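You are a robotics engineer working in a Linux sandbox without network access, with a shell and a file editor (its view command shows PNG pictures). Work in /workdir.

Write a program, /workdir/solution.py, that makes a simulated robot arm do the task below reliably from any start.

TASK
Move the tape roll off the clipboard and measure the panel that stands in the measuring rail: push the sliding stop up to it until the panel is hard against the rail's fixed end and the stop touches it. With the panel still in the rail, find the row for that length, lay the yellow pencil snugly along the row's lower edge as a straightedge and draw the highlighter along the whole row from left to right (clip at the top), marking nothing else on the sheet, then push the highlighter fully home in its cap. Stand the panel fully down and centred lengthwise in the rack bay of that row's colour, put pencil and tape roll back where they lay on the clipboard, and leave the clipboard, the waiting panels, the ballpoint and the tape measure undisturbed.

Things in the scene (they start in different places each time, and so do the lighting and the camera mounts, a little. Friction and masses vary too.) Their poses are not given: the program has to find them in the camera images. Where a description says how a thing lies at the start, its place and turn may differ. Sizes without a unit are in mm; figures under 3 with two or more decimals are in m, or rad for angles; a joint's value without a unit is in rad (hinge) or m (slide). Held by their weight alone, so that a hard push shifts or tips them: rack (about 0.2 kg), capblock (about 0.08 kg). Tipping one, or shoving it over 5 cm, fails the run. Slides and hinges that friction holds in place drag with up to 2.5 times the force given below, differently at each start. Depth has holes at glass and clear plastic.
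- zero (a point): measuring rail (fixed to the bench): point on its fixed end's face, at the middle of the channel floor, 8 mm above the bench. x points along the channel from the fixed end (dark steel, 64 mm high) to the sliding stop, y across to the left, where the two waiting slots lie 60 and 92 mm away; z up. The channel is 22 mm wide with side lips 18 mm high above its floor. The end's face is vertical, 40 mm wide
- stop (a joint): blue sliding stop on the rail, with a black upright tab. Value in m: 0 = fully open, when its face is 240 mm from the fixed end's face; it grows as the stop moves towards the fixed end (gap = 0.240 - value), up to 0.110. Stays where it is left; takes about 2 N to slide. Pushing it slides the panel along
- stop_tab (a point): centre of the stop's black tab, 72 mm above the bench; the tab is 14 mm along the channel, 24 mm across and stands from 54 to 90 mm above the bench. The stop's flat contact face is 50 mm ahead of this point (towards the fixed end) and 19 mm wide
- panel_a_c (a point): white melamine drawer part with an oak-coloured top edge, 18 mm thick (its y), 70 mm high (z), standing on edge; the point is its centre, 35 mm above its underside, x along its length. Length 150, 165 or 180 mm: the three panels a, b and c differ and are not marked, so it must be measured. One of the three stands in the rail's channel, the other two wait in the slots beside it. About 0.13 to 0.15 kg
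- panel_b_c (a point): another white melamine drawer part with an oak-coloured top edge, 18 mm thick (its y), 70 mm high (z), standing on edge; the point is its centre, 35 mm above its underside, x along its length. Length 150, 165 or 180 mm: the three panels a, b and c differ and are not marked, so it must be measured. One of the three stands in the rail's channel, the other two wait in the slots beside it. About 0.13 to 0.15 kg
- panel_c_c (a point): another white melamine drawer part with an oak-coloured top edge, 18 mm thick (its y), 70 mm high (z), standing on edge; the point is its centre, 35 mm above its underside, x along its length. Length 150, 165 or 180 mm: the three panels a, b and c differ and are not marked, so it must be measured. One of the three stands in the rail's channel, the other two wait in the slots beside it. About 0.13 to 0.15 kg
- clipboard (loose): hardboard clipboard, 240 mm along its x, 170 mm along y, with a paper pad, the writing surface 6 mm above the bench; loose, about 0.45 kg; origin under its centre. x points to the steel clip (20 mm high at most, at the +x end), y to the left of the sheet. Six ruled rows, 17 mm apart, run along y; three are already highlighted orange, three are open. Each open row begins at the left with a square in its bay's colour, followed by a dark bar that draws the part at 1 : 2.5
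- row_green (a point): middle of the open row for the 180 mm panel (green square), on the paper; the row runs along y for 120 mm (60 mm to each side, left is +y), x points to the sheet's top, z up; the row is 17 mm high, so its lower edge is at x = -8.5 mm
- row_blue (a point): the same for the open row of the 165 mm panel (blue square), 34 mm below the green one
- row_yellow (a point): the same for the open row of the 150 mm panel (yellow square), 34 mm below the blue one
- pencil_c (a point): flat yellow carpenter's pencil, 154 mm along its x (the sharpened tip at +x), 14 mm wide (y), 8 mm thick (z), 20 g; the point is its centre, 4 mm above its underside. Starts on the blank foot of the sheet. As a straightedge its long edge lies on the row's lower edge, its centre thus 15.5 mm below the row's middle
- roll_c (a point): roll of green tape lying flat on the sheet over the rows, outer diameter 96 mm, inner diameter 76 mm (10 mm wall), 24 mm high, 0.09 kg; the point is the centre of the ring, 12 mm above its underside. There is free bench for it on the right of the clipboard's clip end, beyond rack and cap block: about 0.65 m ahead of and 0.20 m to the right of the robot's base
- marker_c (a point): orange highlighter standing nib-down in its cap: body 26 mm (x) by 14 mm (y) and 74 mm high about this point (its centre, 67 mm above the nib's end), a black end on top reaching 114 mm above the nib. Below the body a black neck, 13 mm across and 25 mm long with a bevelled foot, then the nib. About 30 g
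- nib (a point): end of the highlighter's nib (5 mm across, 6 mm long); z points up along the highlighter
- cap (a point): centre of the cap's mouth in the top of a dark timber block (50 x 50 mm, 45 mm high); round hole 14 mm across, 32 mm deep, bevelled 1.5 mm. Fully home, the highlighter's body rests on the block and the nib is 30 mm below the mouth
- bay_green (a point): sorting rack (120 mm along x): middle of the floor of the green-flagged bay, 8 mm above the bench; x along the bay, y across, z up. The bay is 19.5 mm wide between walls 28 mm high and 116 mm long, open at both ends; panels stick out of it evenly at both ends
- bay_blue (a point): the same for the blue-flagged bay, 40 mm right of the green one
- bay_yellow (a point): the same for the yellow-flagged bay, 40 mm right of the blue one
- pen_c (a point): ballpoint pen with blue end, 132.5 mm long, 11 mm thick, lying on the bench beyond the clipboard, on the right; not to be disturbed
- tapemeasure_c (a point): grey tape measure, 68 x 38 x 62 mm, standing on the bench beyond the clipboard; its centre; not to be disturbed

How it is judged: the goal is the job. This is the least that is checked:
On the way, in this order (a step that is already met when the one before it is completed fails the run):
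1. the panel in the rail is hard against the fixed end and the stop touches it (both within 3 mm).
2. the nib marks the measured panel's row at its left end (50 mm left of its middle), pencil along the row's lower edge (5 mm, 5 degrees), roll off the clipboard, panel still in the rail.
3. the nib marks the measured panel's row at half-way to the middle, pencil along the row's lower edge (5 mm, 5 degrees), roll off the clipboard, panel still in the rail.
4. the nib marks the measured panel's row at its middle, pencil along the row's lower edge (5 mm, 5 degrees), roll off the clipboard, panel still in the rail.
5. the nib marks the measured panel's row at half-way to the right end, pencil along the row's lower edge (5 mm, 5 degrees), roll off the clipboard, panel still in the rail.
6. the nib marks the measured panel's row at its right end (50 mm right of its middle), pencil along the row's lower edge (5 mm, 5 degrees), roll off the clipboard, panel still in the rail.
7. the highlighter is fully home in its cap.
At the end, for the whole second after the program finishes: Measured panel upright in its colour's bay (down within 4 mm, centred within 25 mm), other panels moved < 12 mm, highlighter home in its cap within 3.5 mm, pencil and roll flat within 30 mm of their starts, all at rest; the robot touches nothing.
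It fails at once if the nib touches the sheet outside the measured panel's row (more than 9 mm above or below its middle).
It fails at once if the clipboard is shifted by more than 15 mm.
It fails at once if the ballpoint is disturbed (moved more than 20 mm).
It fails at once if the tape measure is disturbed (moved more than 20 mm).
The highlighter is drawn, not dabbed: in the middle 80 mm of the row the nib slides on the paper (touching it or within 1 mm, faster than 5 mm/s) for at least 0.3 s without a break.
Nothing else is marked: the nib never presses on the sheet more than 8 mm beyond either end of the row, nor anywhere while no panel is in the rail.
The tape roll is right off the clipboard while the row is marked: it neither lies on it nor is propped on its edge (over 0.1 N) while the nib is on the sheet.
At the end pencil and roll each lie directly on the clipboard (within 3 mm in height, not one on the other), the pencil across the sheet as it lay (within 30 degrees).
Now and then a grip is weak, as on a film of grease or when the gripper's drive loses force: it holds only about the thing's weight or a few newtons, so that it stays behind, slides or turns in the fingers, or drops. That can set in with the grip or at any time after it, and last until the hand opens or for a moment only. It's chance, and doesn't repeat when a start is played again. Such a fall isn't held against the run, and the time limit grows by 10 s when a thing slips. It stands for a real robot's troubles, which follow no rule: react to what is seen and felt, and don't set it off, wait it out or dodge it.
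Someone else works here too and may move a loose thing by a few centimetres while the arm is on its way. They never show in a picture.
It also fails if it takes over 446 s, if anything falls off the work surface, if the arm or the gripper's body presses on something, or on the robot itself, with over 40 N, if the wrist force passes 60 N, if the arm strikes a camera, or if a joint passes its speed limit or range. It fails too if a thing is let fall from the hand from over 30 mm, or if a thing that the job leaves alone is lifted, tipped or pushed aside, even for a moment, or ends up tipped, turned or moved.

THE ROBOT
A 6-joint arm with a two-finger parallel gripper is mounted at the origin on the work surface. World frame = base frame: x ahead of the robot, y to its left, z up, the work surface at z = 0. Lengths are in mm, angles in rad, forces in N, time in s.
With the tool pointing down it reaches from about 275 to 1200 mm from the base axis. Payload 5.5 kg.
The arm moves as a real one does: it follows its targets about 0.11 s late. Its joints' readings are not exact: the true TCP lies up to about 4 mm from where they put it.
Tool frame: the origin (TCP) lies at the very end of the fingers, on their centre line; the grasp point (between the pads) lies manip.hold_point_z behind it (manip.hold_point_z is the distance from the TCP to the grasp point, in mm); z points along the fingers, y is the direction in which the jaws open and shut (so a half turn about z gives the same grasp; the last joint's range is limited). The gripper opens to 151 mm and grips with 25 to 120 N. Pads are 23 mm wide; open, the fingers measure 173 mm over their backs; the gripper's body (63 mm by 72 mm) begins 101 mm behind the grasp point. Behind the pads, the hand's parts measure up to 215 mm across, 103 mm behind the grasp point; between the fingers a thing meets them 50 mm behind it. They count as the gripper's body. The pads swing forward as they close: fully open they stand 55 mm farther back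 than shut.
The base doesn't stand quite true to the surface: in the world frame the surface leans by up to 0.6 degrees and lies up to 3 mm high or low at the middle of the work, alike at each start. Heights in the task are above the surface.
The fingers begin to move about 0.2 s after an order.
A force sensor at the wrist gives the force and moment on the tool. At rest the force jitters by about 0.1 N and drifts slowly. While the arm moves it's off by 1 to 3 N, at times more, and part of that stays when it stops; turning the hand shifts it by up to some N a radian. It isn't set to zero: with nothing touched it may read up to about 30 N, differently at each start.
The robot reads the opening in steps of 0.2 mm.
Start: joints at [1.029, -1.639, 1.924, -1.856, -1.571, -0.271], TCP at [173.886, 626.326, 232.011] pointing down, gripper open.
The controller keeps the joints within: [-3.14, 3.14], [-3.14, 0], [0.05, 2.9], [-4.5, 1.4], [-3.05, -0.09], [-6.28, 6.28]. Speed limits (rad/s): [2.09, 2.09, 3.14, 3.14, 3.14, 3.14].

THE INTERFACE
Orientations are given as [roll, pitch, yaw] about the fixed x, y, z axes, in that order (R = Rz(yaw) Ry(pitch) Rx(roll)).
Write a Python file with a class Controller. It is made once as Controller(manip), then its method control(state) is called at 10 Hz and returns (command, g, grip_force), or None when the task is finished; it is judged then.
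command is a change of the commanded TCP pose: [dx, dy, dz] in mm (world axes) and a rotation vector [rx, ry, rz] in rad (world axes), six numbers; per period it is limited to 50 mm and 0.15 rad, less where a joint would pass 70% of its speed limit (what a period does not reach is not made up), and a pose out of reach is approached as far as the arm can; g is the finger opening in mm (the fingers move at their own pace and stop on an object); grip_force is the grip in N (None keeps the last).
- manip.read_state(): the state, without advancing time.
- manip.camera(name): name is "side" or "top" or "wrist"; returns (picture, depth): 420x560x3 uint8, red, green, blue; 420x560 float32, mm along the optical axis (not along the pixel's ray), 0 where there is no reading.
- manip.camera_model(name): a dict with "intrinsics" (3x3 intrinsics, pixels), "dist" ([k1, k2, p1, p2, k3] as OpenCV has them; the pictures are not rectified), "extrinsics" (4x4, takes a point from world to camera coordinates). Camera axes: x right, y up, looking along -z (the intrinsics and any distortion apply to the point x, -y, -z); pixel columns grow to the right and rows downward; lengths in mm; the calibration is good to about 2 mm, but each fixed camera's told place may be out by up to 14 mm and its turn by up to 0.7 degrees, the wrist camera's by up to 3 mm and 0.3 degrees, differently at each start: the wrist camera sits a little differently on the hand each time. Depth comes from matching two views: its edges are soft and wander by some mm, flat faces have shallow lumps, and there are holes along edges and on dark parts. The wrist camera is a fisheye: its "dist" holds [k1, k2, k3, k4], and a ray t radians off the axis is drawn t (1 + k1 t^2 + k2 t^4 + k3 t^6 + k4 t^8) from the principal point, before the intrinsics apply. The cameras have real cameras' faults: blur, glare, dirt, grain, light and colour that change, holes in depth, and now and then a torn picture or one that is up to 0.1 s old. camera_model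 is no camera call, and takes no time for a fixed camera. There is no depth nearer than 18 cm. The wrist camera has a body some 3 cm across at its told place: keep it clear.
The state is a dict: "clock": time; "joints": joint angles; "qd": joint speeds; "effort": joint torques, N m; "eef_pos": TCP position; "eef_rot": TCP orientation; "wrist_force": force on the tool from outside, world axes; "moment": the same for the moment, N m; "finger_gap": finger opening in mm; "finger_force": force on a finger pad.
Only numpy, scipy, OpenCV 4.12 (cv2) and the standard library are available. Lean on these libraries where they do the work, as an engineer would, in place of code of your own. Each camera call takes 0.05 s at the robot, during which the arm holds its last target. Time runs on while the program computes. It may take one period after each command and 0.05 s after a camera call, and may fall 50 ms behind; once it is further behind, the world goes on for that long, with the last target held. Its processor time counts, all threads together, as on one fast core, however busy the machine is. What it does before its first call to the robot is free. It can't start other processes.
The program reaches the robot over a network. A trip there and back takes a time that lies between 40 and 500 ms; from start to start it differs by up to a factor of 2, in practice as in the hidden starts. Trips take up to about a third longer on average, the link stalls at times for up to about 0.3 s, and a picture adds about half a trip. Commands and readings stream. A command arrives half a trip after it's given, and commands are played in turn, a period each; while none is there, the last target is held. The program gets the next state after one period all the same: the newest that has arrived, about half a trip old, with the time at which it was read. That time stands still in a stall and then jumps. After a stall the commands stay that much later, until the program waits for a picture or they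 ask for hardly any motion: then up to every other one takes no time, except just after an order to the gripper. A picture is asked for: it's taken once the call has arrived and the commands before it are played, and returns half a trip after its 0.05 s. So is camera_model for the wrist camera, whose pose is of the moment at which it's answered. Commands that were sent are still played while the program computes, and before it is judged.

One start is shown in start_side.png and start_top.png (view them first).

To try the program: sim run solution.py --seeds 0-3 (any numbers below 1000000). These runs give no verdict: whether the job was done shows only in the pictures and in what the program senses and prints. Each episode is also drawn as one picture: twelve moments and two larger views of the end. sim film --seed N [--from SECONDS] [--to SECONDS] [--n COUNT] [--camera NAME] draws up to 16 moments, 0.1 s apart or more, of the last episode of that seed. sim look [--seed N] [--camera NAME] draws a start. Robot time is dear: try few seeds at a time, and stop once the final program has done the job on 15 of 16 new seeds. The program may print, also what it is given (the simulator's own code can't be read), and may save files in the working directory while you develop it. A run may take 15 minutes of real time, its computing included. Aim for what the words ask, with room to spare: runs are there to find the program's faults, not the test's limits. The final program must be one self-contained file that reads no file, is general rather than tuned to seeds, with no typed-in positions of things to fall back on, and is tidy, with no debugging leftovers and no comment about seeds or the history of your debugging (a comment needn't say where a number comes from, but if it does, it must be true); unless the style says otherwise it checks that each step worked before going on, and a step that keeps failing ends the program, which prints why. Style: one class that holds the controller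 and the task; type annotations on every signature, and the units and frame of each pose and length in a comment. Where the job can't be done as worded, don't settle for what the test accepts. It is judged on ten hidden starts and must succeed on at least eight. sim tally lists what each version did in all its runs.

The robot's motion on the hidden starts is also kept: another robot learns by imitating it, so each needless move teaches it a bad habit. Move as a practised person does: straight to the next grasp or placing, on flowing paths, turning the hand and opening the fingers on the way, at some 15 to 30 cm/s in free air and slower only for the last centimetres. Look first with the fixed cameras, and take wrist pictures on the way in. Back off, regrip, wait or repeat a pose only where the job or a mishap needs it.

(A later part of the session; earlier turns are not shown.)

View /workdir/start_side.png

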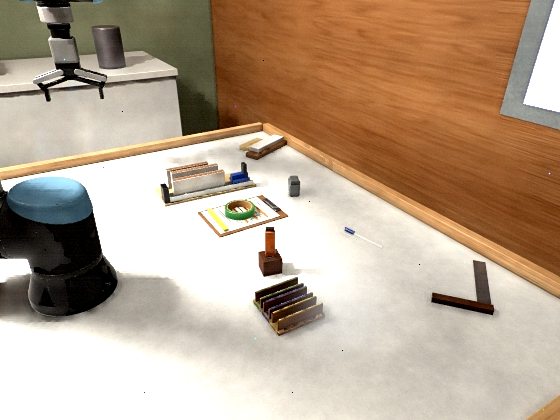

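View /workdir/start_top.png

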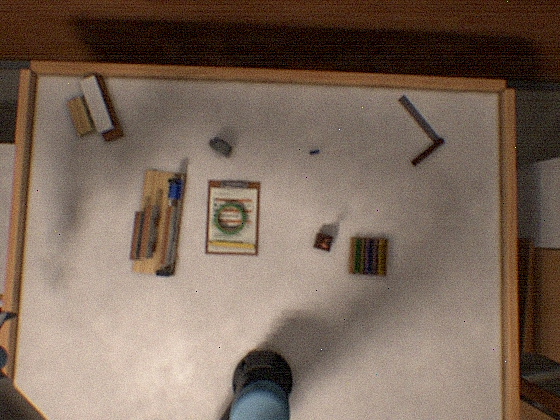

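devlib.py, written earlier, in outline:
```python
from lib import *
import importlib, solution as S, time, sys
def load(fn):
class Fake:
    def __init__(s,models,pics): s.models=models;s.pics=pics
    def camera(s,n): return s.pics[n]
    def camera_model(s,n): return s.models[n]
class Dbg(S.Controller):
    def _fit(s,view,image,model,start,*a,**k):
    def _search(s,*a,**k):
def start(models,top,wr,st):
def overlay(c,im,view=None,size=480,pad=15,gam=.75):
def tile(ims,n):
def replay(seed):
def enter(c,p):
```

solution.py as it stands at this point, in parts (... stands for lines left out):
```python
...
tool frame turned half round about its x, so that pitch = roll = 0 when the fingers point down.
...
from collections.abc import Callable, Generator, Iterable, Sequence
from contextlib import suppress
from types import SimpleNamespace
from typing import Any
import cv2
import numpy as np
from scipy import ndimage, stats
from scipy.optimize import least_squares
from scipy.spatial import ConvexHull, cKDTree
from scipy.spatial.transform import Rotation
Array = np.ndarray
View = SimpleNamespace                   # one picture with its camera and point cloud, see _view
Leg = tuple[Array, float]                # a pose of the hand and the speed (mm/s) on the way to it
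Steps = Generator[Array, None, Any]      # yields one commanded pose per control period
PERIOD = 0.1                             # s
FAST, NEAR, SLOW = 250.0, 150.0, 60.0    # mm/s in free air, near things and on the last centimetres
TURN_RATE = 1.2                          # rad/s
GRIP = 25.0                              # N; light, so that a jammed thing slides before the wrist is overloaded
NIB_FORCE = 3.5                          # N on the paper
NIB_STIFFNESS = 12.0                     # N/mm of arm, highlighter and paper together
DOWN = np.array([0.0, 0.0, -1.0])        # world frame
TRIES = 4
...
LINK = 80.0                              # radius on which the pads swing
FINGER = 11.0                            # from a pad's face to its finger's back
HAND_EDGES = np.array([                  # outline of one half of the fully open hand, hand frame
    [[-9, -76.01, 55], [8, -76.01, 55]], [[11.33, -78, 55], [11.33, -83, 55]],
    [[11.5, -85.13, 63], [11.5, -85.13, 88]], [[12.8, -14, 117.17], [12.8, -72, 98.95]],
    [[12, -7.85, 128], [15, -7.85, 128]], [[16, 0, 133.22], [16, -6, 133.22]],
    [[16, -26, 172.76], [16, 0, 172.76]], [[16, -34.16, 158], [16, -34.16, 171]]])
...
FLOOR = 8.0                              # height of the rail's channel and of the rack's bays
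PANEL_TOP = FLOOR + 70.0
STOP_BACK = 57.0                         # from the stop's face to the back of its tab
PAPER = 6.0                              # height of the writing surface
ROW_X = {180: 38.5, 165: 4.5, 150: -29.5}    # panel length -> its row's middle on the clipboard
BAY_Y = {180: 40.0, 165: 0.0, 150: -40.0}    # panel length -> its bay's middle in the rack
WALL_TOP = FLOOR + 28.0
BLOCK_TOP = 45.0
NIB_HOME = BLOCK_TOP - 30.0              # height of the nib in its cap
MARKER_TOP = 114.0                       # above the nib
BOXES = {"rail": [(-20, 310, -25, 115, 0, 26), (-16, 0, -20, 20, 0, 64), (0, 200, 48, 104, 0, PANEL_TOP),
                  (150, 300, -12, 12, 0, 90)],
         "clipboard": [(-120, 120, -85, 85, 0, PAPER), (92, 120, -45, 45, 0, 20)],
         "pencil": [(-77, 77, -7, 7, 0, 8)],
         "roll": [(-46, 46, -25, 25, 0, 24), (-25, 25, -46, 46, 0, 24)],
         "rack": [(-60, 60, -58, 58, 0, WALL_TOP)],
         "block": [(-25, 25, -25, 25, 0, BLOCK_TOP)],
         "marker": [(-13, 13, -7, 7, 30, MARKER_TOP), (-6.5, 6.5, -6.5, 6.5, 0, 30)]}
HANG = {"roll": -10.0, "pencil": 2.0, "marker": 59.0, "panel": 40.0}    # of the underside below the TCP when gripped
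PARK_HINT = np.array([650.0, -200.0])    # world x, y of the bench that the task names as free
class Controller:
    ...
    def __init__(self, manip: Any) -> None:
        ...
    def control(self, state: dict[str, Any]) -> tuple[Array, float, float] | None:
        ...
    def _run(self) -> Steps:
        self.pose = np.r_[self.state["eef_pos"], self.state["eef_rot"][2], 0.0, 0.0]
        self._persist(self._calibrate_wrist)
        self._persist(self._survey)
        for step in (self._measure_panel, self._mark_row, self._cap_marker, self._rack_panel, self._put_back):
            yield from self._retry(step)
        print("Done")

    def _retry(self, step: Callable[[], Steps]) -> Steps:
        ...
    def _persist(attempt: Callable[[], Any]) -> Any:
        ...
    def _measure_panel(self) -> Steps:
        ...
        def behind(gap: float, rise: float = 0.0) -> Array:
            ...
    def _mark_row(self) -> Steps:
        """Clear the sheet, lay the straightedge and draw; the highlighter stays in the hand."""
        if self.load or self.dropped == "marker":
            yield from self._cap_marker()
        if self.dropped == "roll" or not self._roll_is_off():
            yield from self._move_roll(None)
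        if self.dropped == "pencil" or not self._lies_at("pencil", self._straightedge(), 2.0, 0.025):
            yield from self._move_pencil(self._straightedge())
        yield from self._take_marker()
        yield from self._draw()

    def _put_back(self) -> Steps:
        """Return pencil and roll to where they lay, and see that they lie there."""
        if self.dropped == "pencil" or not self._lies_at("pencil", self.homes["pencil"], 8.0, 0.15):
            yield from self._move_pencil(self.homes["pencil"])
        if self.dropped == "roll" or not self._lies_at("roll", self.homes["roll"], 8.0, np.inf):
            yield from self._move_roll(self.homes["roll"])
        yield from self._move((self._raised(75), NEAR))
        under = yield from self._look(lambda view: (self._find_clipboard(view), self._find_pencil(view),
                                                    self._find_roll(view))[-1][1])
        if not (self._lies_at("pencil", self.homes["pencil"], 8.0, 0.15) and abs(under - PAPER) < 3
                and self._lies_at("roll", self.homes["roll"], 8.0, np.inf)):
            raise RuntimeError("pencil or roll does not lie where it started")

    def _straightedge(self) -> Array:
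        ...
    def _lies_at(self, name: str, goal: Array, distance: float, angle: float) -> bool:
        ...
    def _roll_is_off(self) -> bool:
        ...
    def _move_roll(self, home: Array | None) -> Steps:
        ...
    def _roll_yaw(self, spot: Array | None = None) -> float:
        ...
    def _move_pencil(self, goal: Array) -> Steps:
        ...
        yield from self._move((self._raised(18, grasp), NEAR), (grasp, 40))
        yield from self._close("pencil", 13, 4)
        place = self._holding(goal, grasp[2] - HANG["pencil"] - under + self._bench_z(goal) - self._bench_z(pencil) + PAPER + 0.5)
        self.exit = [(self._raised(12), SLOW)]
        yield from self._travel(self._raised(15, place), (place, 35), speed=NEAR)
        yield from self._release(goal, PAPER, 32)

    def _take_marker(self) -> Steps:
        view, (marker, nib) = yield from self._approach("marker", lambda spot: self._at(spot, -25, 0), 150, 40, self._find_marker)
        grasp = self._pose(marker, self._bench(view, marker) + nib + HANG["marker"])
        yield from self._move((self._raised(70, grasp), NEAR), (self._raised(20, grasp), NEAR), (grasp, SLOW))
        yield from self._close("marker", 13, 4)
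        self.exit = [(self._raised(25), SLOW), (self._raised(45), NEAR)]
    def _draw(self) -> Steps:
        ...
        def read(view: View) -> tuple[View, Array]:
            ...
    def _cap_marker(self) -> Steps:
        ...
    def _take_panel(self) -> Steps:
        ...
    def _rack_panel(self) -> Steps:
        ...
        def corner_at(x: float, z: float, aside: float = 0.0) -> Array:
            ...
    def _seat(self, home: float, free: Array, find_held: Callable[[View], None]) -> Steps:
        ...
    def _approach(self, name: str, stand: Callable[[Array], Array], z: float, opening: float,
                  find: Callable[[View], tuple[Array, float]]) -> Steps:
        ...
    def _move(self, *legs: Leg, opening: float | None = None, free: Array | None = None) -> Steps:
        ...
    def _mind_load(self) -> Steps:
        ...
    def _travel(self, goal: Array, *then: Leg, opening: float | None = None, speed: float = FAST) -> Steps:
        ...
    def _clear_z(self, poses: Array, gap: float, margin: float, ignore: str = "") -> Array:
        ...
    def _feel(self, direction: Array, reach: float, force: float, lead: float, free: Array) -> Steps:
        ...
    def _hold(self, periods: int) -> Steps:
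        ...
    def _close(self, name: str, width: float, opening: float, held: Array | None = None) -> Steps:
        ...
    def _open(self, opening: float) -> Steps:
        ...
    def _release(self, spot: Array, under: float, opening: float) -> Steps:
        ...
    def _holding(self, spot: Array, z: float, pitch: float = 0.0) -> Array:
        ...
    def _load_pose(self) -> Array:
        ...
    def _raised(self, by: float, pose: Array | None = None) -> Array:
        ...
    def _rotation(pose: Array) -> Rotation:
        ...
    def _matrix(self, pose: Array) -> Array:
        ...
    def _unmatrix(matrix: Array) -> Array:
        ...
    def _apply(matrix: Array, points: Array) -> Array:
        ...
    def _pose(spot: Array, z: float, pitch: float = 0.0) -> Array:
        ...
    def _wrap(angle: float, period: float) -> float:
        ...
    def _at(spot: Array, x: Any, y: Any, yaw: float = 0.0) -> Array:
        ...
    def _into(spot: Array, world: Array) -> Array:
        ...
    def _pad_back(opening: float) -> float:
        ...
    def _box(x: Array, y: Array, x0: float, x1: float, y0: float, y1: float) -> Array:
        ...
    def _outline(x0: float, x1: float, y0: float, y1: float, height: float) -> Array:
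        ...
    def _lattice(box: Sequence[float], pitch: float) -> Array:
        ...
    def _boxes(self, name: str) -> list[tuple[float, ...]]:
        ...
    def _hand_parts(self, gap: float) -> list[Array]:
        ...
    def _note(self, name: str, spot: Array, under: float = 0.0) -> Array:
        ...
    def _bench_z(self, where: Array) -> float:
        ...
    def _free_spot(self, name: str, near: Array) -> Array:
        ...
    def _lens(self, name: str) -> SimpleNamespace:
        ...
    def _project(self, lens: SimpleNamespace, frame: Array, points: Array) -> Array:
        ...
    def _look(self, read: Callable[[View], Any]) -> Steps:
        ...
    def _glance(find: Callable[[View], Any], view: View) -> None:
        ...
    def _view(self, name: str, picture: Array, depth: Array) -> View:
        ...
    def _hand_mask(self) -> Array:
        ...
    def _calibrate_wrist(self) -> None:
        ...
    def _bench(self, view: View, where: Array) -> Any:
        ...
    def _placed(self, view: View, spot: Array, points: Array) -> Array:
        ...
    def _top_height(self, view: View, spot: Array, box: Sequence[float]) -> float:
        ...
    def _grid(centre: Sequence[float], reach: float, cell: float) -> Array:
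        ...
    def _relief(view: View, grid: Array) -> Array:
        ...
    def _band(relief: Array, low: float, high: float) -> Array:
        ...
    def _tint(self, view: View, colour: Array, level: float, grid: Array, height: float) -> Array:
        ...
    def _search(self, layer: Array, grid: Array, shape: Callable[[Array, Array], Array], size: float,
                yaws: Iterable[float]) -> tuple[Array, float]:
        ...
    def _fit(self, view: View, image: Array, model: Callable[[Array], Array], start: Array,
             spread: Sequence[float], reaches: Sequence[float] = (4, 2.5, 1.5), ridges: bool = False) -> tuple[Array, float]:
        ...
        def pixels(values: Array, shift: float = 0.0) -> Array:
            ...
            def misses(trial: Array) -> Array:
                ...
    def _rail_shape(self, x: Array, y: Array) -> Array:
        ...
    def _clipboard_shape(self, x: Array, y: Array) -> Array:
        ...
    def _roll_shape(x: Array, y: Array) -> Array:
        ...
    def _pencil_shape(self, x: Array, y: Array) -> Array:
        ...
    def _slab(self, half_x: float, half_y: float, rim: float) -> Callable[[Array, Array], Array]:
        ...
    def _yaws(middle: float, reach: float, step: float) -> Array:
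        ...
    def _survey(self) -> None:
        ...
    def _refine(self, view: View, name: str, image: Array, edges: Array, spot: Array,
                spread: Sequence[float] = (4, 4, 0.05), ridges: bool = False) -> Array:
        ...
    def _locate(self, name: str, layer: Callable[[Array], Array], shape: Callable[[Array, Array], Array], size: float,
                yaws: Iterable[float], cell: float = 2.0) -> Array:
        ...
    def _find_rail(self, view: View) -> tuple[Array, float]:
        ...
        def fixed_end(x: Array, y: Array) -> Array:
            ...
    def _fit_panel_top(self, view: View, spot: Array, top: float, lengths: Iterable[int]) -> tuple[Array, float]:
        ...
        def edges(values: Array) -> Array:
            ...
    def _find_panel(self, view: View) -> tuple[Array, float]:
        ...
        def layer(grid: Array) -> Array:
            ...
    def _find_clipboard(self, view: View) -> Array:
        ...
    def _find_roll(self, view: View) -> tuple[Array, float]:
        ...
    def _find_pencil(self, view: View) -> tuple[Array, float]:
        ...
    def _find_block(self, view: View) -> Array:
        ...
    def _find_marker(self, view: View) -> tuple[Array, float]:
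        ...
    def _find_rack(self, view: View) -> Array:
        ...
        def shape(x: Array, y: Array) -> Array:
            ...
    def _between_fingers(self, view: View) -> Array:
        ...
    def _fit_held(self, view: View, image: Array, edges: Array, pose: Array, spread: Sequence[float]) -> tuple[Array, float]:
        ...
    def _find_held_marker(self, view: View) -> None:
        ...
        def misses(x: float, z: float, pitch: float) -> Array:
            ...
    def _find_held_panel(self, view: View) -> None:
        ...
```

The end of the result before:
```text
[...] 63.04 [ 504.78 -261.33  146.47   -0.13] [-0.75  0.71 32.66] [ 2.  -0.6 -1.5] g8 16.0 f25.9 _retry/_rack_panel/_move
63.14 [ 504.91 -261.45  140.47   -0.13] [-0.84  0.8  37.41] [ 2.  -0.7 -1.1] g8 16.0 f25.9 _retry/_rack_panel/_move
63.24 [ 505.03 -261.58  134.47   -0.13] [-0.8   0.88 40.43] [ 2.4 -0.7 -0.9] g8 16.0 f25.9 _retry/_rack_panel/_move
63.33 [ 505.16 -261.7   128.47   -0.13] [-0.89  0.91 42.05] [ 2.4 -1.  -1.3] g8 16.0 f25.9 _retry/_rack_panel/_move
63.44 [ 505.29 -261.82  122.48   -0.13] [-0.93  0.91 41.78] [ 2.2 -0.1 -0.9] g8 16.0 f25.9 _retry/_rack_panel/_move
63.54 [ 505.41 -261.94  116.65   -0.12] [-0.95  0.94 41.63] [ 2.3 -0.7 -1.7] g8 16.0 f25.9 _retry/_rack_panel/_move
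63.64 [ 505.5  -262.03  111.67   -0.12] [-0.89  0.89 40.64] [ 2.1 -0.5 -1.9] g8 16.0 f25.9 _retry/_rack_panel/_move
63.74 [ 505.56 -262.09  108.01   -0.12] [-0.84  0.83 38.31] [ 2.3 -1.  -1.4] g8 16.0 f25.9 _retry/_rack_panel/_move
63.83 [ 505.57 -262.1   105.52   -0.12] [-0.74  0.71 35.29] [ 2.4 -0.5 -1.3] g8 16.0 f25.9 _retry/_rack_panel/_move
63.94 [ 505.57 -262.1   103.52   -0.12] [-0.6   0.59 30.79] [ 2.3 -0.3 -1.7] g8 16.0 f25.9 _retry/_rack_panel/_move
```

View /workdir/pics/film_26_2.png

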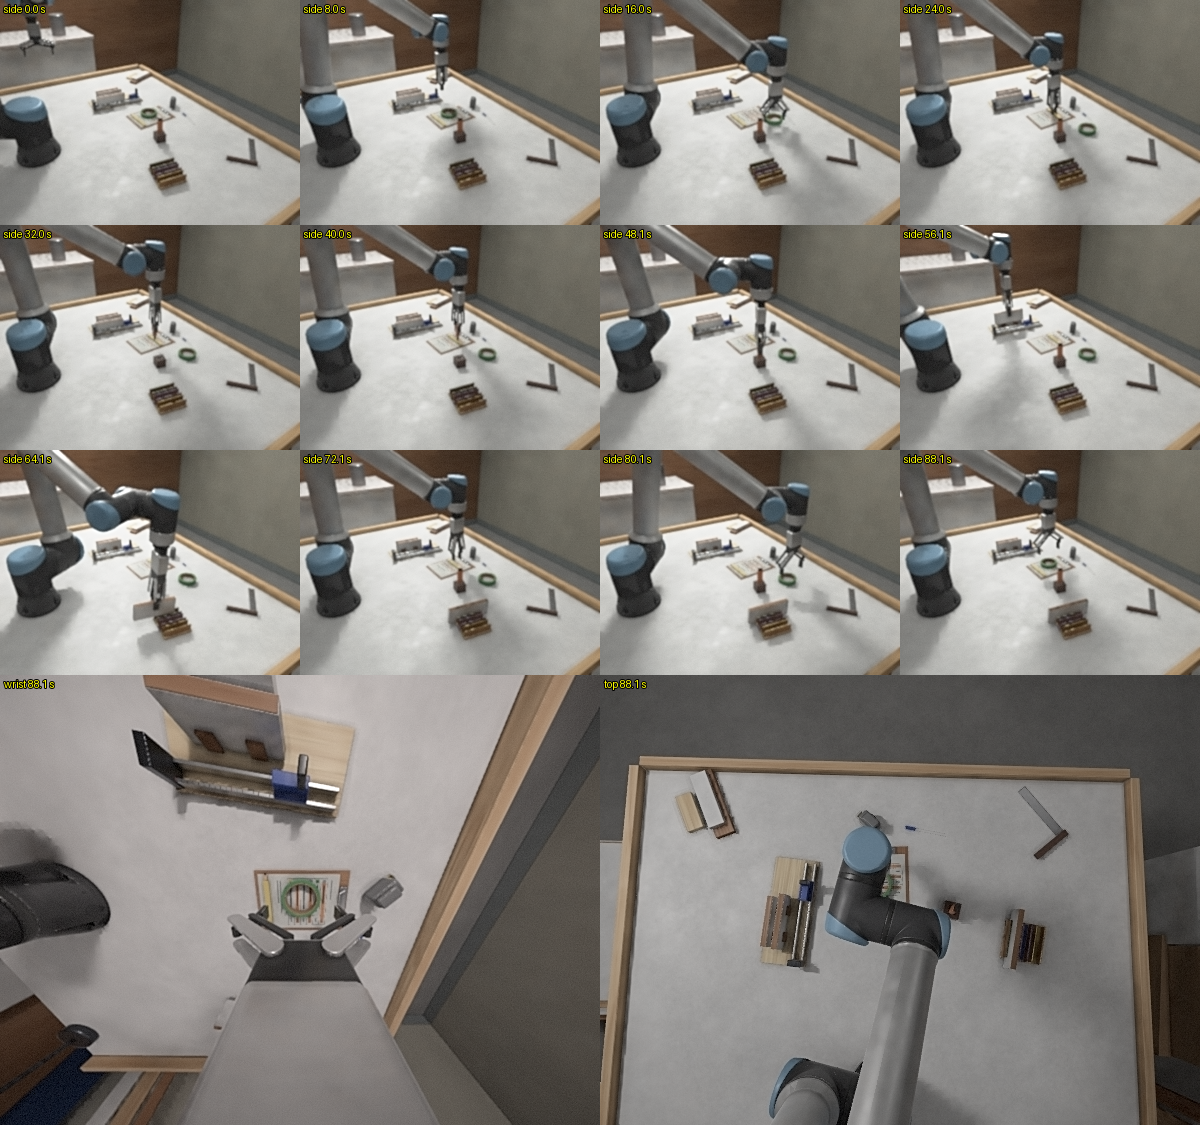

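```bash
cd /workdir; cat > t7.py <<'E'
from devlib import *
ims=[]
for s in sys.argv[1:]:
  o,c=replay(s)
  for p in o['pics'][2:]:
    w=p['where']
    if '_take_marker' in w: v=enter(c,p);c._glance=lambda *a:0;r=c._find_marker(v)[0];b=c.spots['block'];print(s,r,b,c.info)
    elif '_cap_marker' in w: v=enter(c,p);print(s,c._into(r,c._find_block(v)),c.info);c._find_held_marker(v)
    else: continue
    ims.append(overlay(c,p['im'],None,480,12))
save('v.png',tile(ims,4))
E
python3 t7.py 0 1 2 3
cat > t8.py <<'E'
from devlib import *
ims=[]
for s in sys.argv[1:]:
  o,c=replay(s)
  for p in o['pics'][2:]:
    if '_draw' in p['where'] or ('_move_pencil' in p['where'] and '_mark_row' in p['where']):
        v=enter(c,p);b=c._find_clipboard(v)
        X,Y=np.meshgrid(np.arange(130,-130,-.25),np.arange(95,-95,-.25),indexing='ij')
        uv=c._project(v.lens,v.frame,c._placed(v,b,np.dstack([X,Y,X*0+6]))).astype(np.float32);r=[]
        for f,x in ((v.green,38.5),(v.blue,4.5),(v.yellow,-29.5)):
            F=cv2.remap(f,uv,None,cv2.INTER_LINEAR)*((abs(X-x)<6.5)&(abs(Y-58)<8));F=np.maximum(F-.4*F.max(),0);r+=[(F*X).sum()/F.sum(),(F*Y).sum()/F.sum()]
        print(s,np.array(r),c._into(b,c._find_pencil(v)[0]),c._straightedge(),c.info)
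        if '_draw' in p['where']: ims.append(cv2.remap(p['im'],uv,None,cv2.INTER_CUBIC)[100:800])
save('v2.png',tile(ims,2))
E
python3 t8.py 0 1 2 3
```

View /workdir/v.png

View /workdir/v2.png

```text
0 [ 385.034 -194.107   -0.262] [ 385.034 -194.107   -0.3  ] ['search 0.64', 'fit 0.89 d[ 0.53 -0.61 -0.  ]', 'search 0.69', 'fit 0.68 d[-0.54 -0.63  0.14]']
0 [-0.209  0.051 -0.037] ['search 0.65', 'fit 0.90 d[-0.19 -1.4   0.  ]']
held marker [ -0.516 -59.183   0.015] [ -0.883   0.    -59.183   0.      0.012   0.   ] 1.0
1 [ 577.077 -109.615   -0.22 ] [ 577.077 -109.615    0.019] ['search 0.64', 'fit 0.81 d[-3.92 -1.61  0.02]', 'search 0.70', 'fit 0.46 d[-0.91 -0.97 -0.02]']
1 [-0.262 -0.089  0.238] ['search 0.63', 'fit 0.79 d[-3.27 -0.03 -0.03]']
held marker [  2.566 -59.05    0.011] [  1.485   0.    -59.05   -0.      0.016  -0.   ] 1.0
2 [ 529.329 -203.413   -0.446] [ 529.329 -203.413   -0.21 ] ['search 0.61', 'fit 0.92 d[ 0.83 -0.91 -0.01]', 'search 0.60', 'fit 0.59 d[ 0.21 -1.76  0.15]']
2 [-0.243  0.084  0.237] ['search 0.70', 'fit 1.00 d[-0.18 -1.32  0.04]']
held marker [ -0.027 -58.598   0.004] [ -1.121   0.    -58.598   0.      0.011   0.   ] 1.0
3 [ 438.002 -273.436   -0.124] [ 438.002 -273.436    0.011] ['search 0.59', 'fit 0.84 d[-0.5  -0.44  0.01]', 'search 0.67', 'fit 0.46 d[0.55 0.47 0.08]']
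3 [-0.585 -0.114  0.132] ['search 0.70', 'fit 0.85 d[-0.59 -0.04  0.01]']
held marker [  0.042 -58.579   0.008] [ -0.381   0.    -58.579   0.      0.006   0.   ] 1.0
0 [ 38.274  57.613   4.838  58.246 -29.49   57.747] [-89.968  -0.826   1.582] [-11.      0.      1.571] ['search 0.62', 'fit 0.89 d[-0.22  0.44  0.  ]', 'search 0.76', 'fit 1.00 d[ 0.36 -0.26  0.01]']
0 [38.678 57.91   4.993 58.1      nan    nan] [-11.071   0.288   1.576] [-11.      0.      1.571] ['search 0.53', 'fit 0.97 d[ 0.58  0.35 -0.  ]', 'search 0.53', 'fit 1.00 d[-1.46  0.66  0.  ]']
1 [ 38.957  58.21    5.18   58.201 -29.522  57.807] [-85.873   0.749   1.619] [-45.      0.      1.571] ['search 0.61', 'fit 0.92 d[-0.02 -0.18  0.  ]', 'search 0.74', 'fit 1.00 d[-0.78 -0.77 -0.01]']
1 [ 39.026  58.112   4.857  58.118 -29.177  58.216] [-45.179   0.082   1.572] [-45.      0.      1.571] ['search 0.61', 'fit 0.94 d[0.09 0.47 0.  ]', 'search 0.55', 'fit 1.00 d[-0.09  2.53  0.  ]']
2 [ 38.931  57.792   5.351  58.113 -29.286  57.526] [-88.036   3.133   1.594] [23.     0.     1.571] ['search 0.63', 'fit 0.85 d[-0.12  0.14  0.  ]', 'search 0.73', 'fit 1.00 d[-0.63  0.15 -0.02]']
2 [ 38.808  58.291   0.533  63.87  -33.859  57.382] [23.821  0.787  1.563] [23.     0.     1.571] ['search 0.46', 'fit 0.84 d[ 0.41 -0.81  0.  ]', 'search 0.47', 'fit 1.00 d[-0.8   0.06  0.03]']
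3 [ 38.738  57.567   5.523  58.105 -29.355  57.386] [-89.981   8.603   1.552] [23.     0.     1.571] ['search 0.63', 'fit 0.80 d[0.06 0.5  0.  ]', 'search 0.86', 'fit 1.00 d[-0.21  0.43 -0.01]']
3 [ 38.793  58.237     nan     nan -31.827  57.367] [23.466  0.697  1.568] [23.     0.     1.571] ['search 0.45', 'fit 0.81 d[ 0.35 -0.88  0.  ]', 'search 0.54', 'fit 1.00 d[-1.28  3.89 -0.  ]']
/workdir/t8.py:11: RuntimeWarning: invalid value encountered in scalar divide
  F=cv2.remap(f,uv,None,cv2.INTER_LINEAR)*((abs(X-x)<6.5)&(abs(Y-58)<8));F=np.maximum(F-.4*F.max(),0);r+=[(F*X).sum()/F.sum(),(F*Y).sum()/F.sum()]
```

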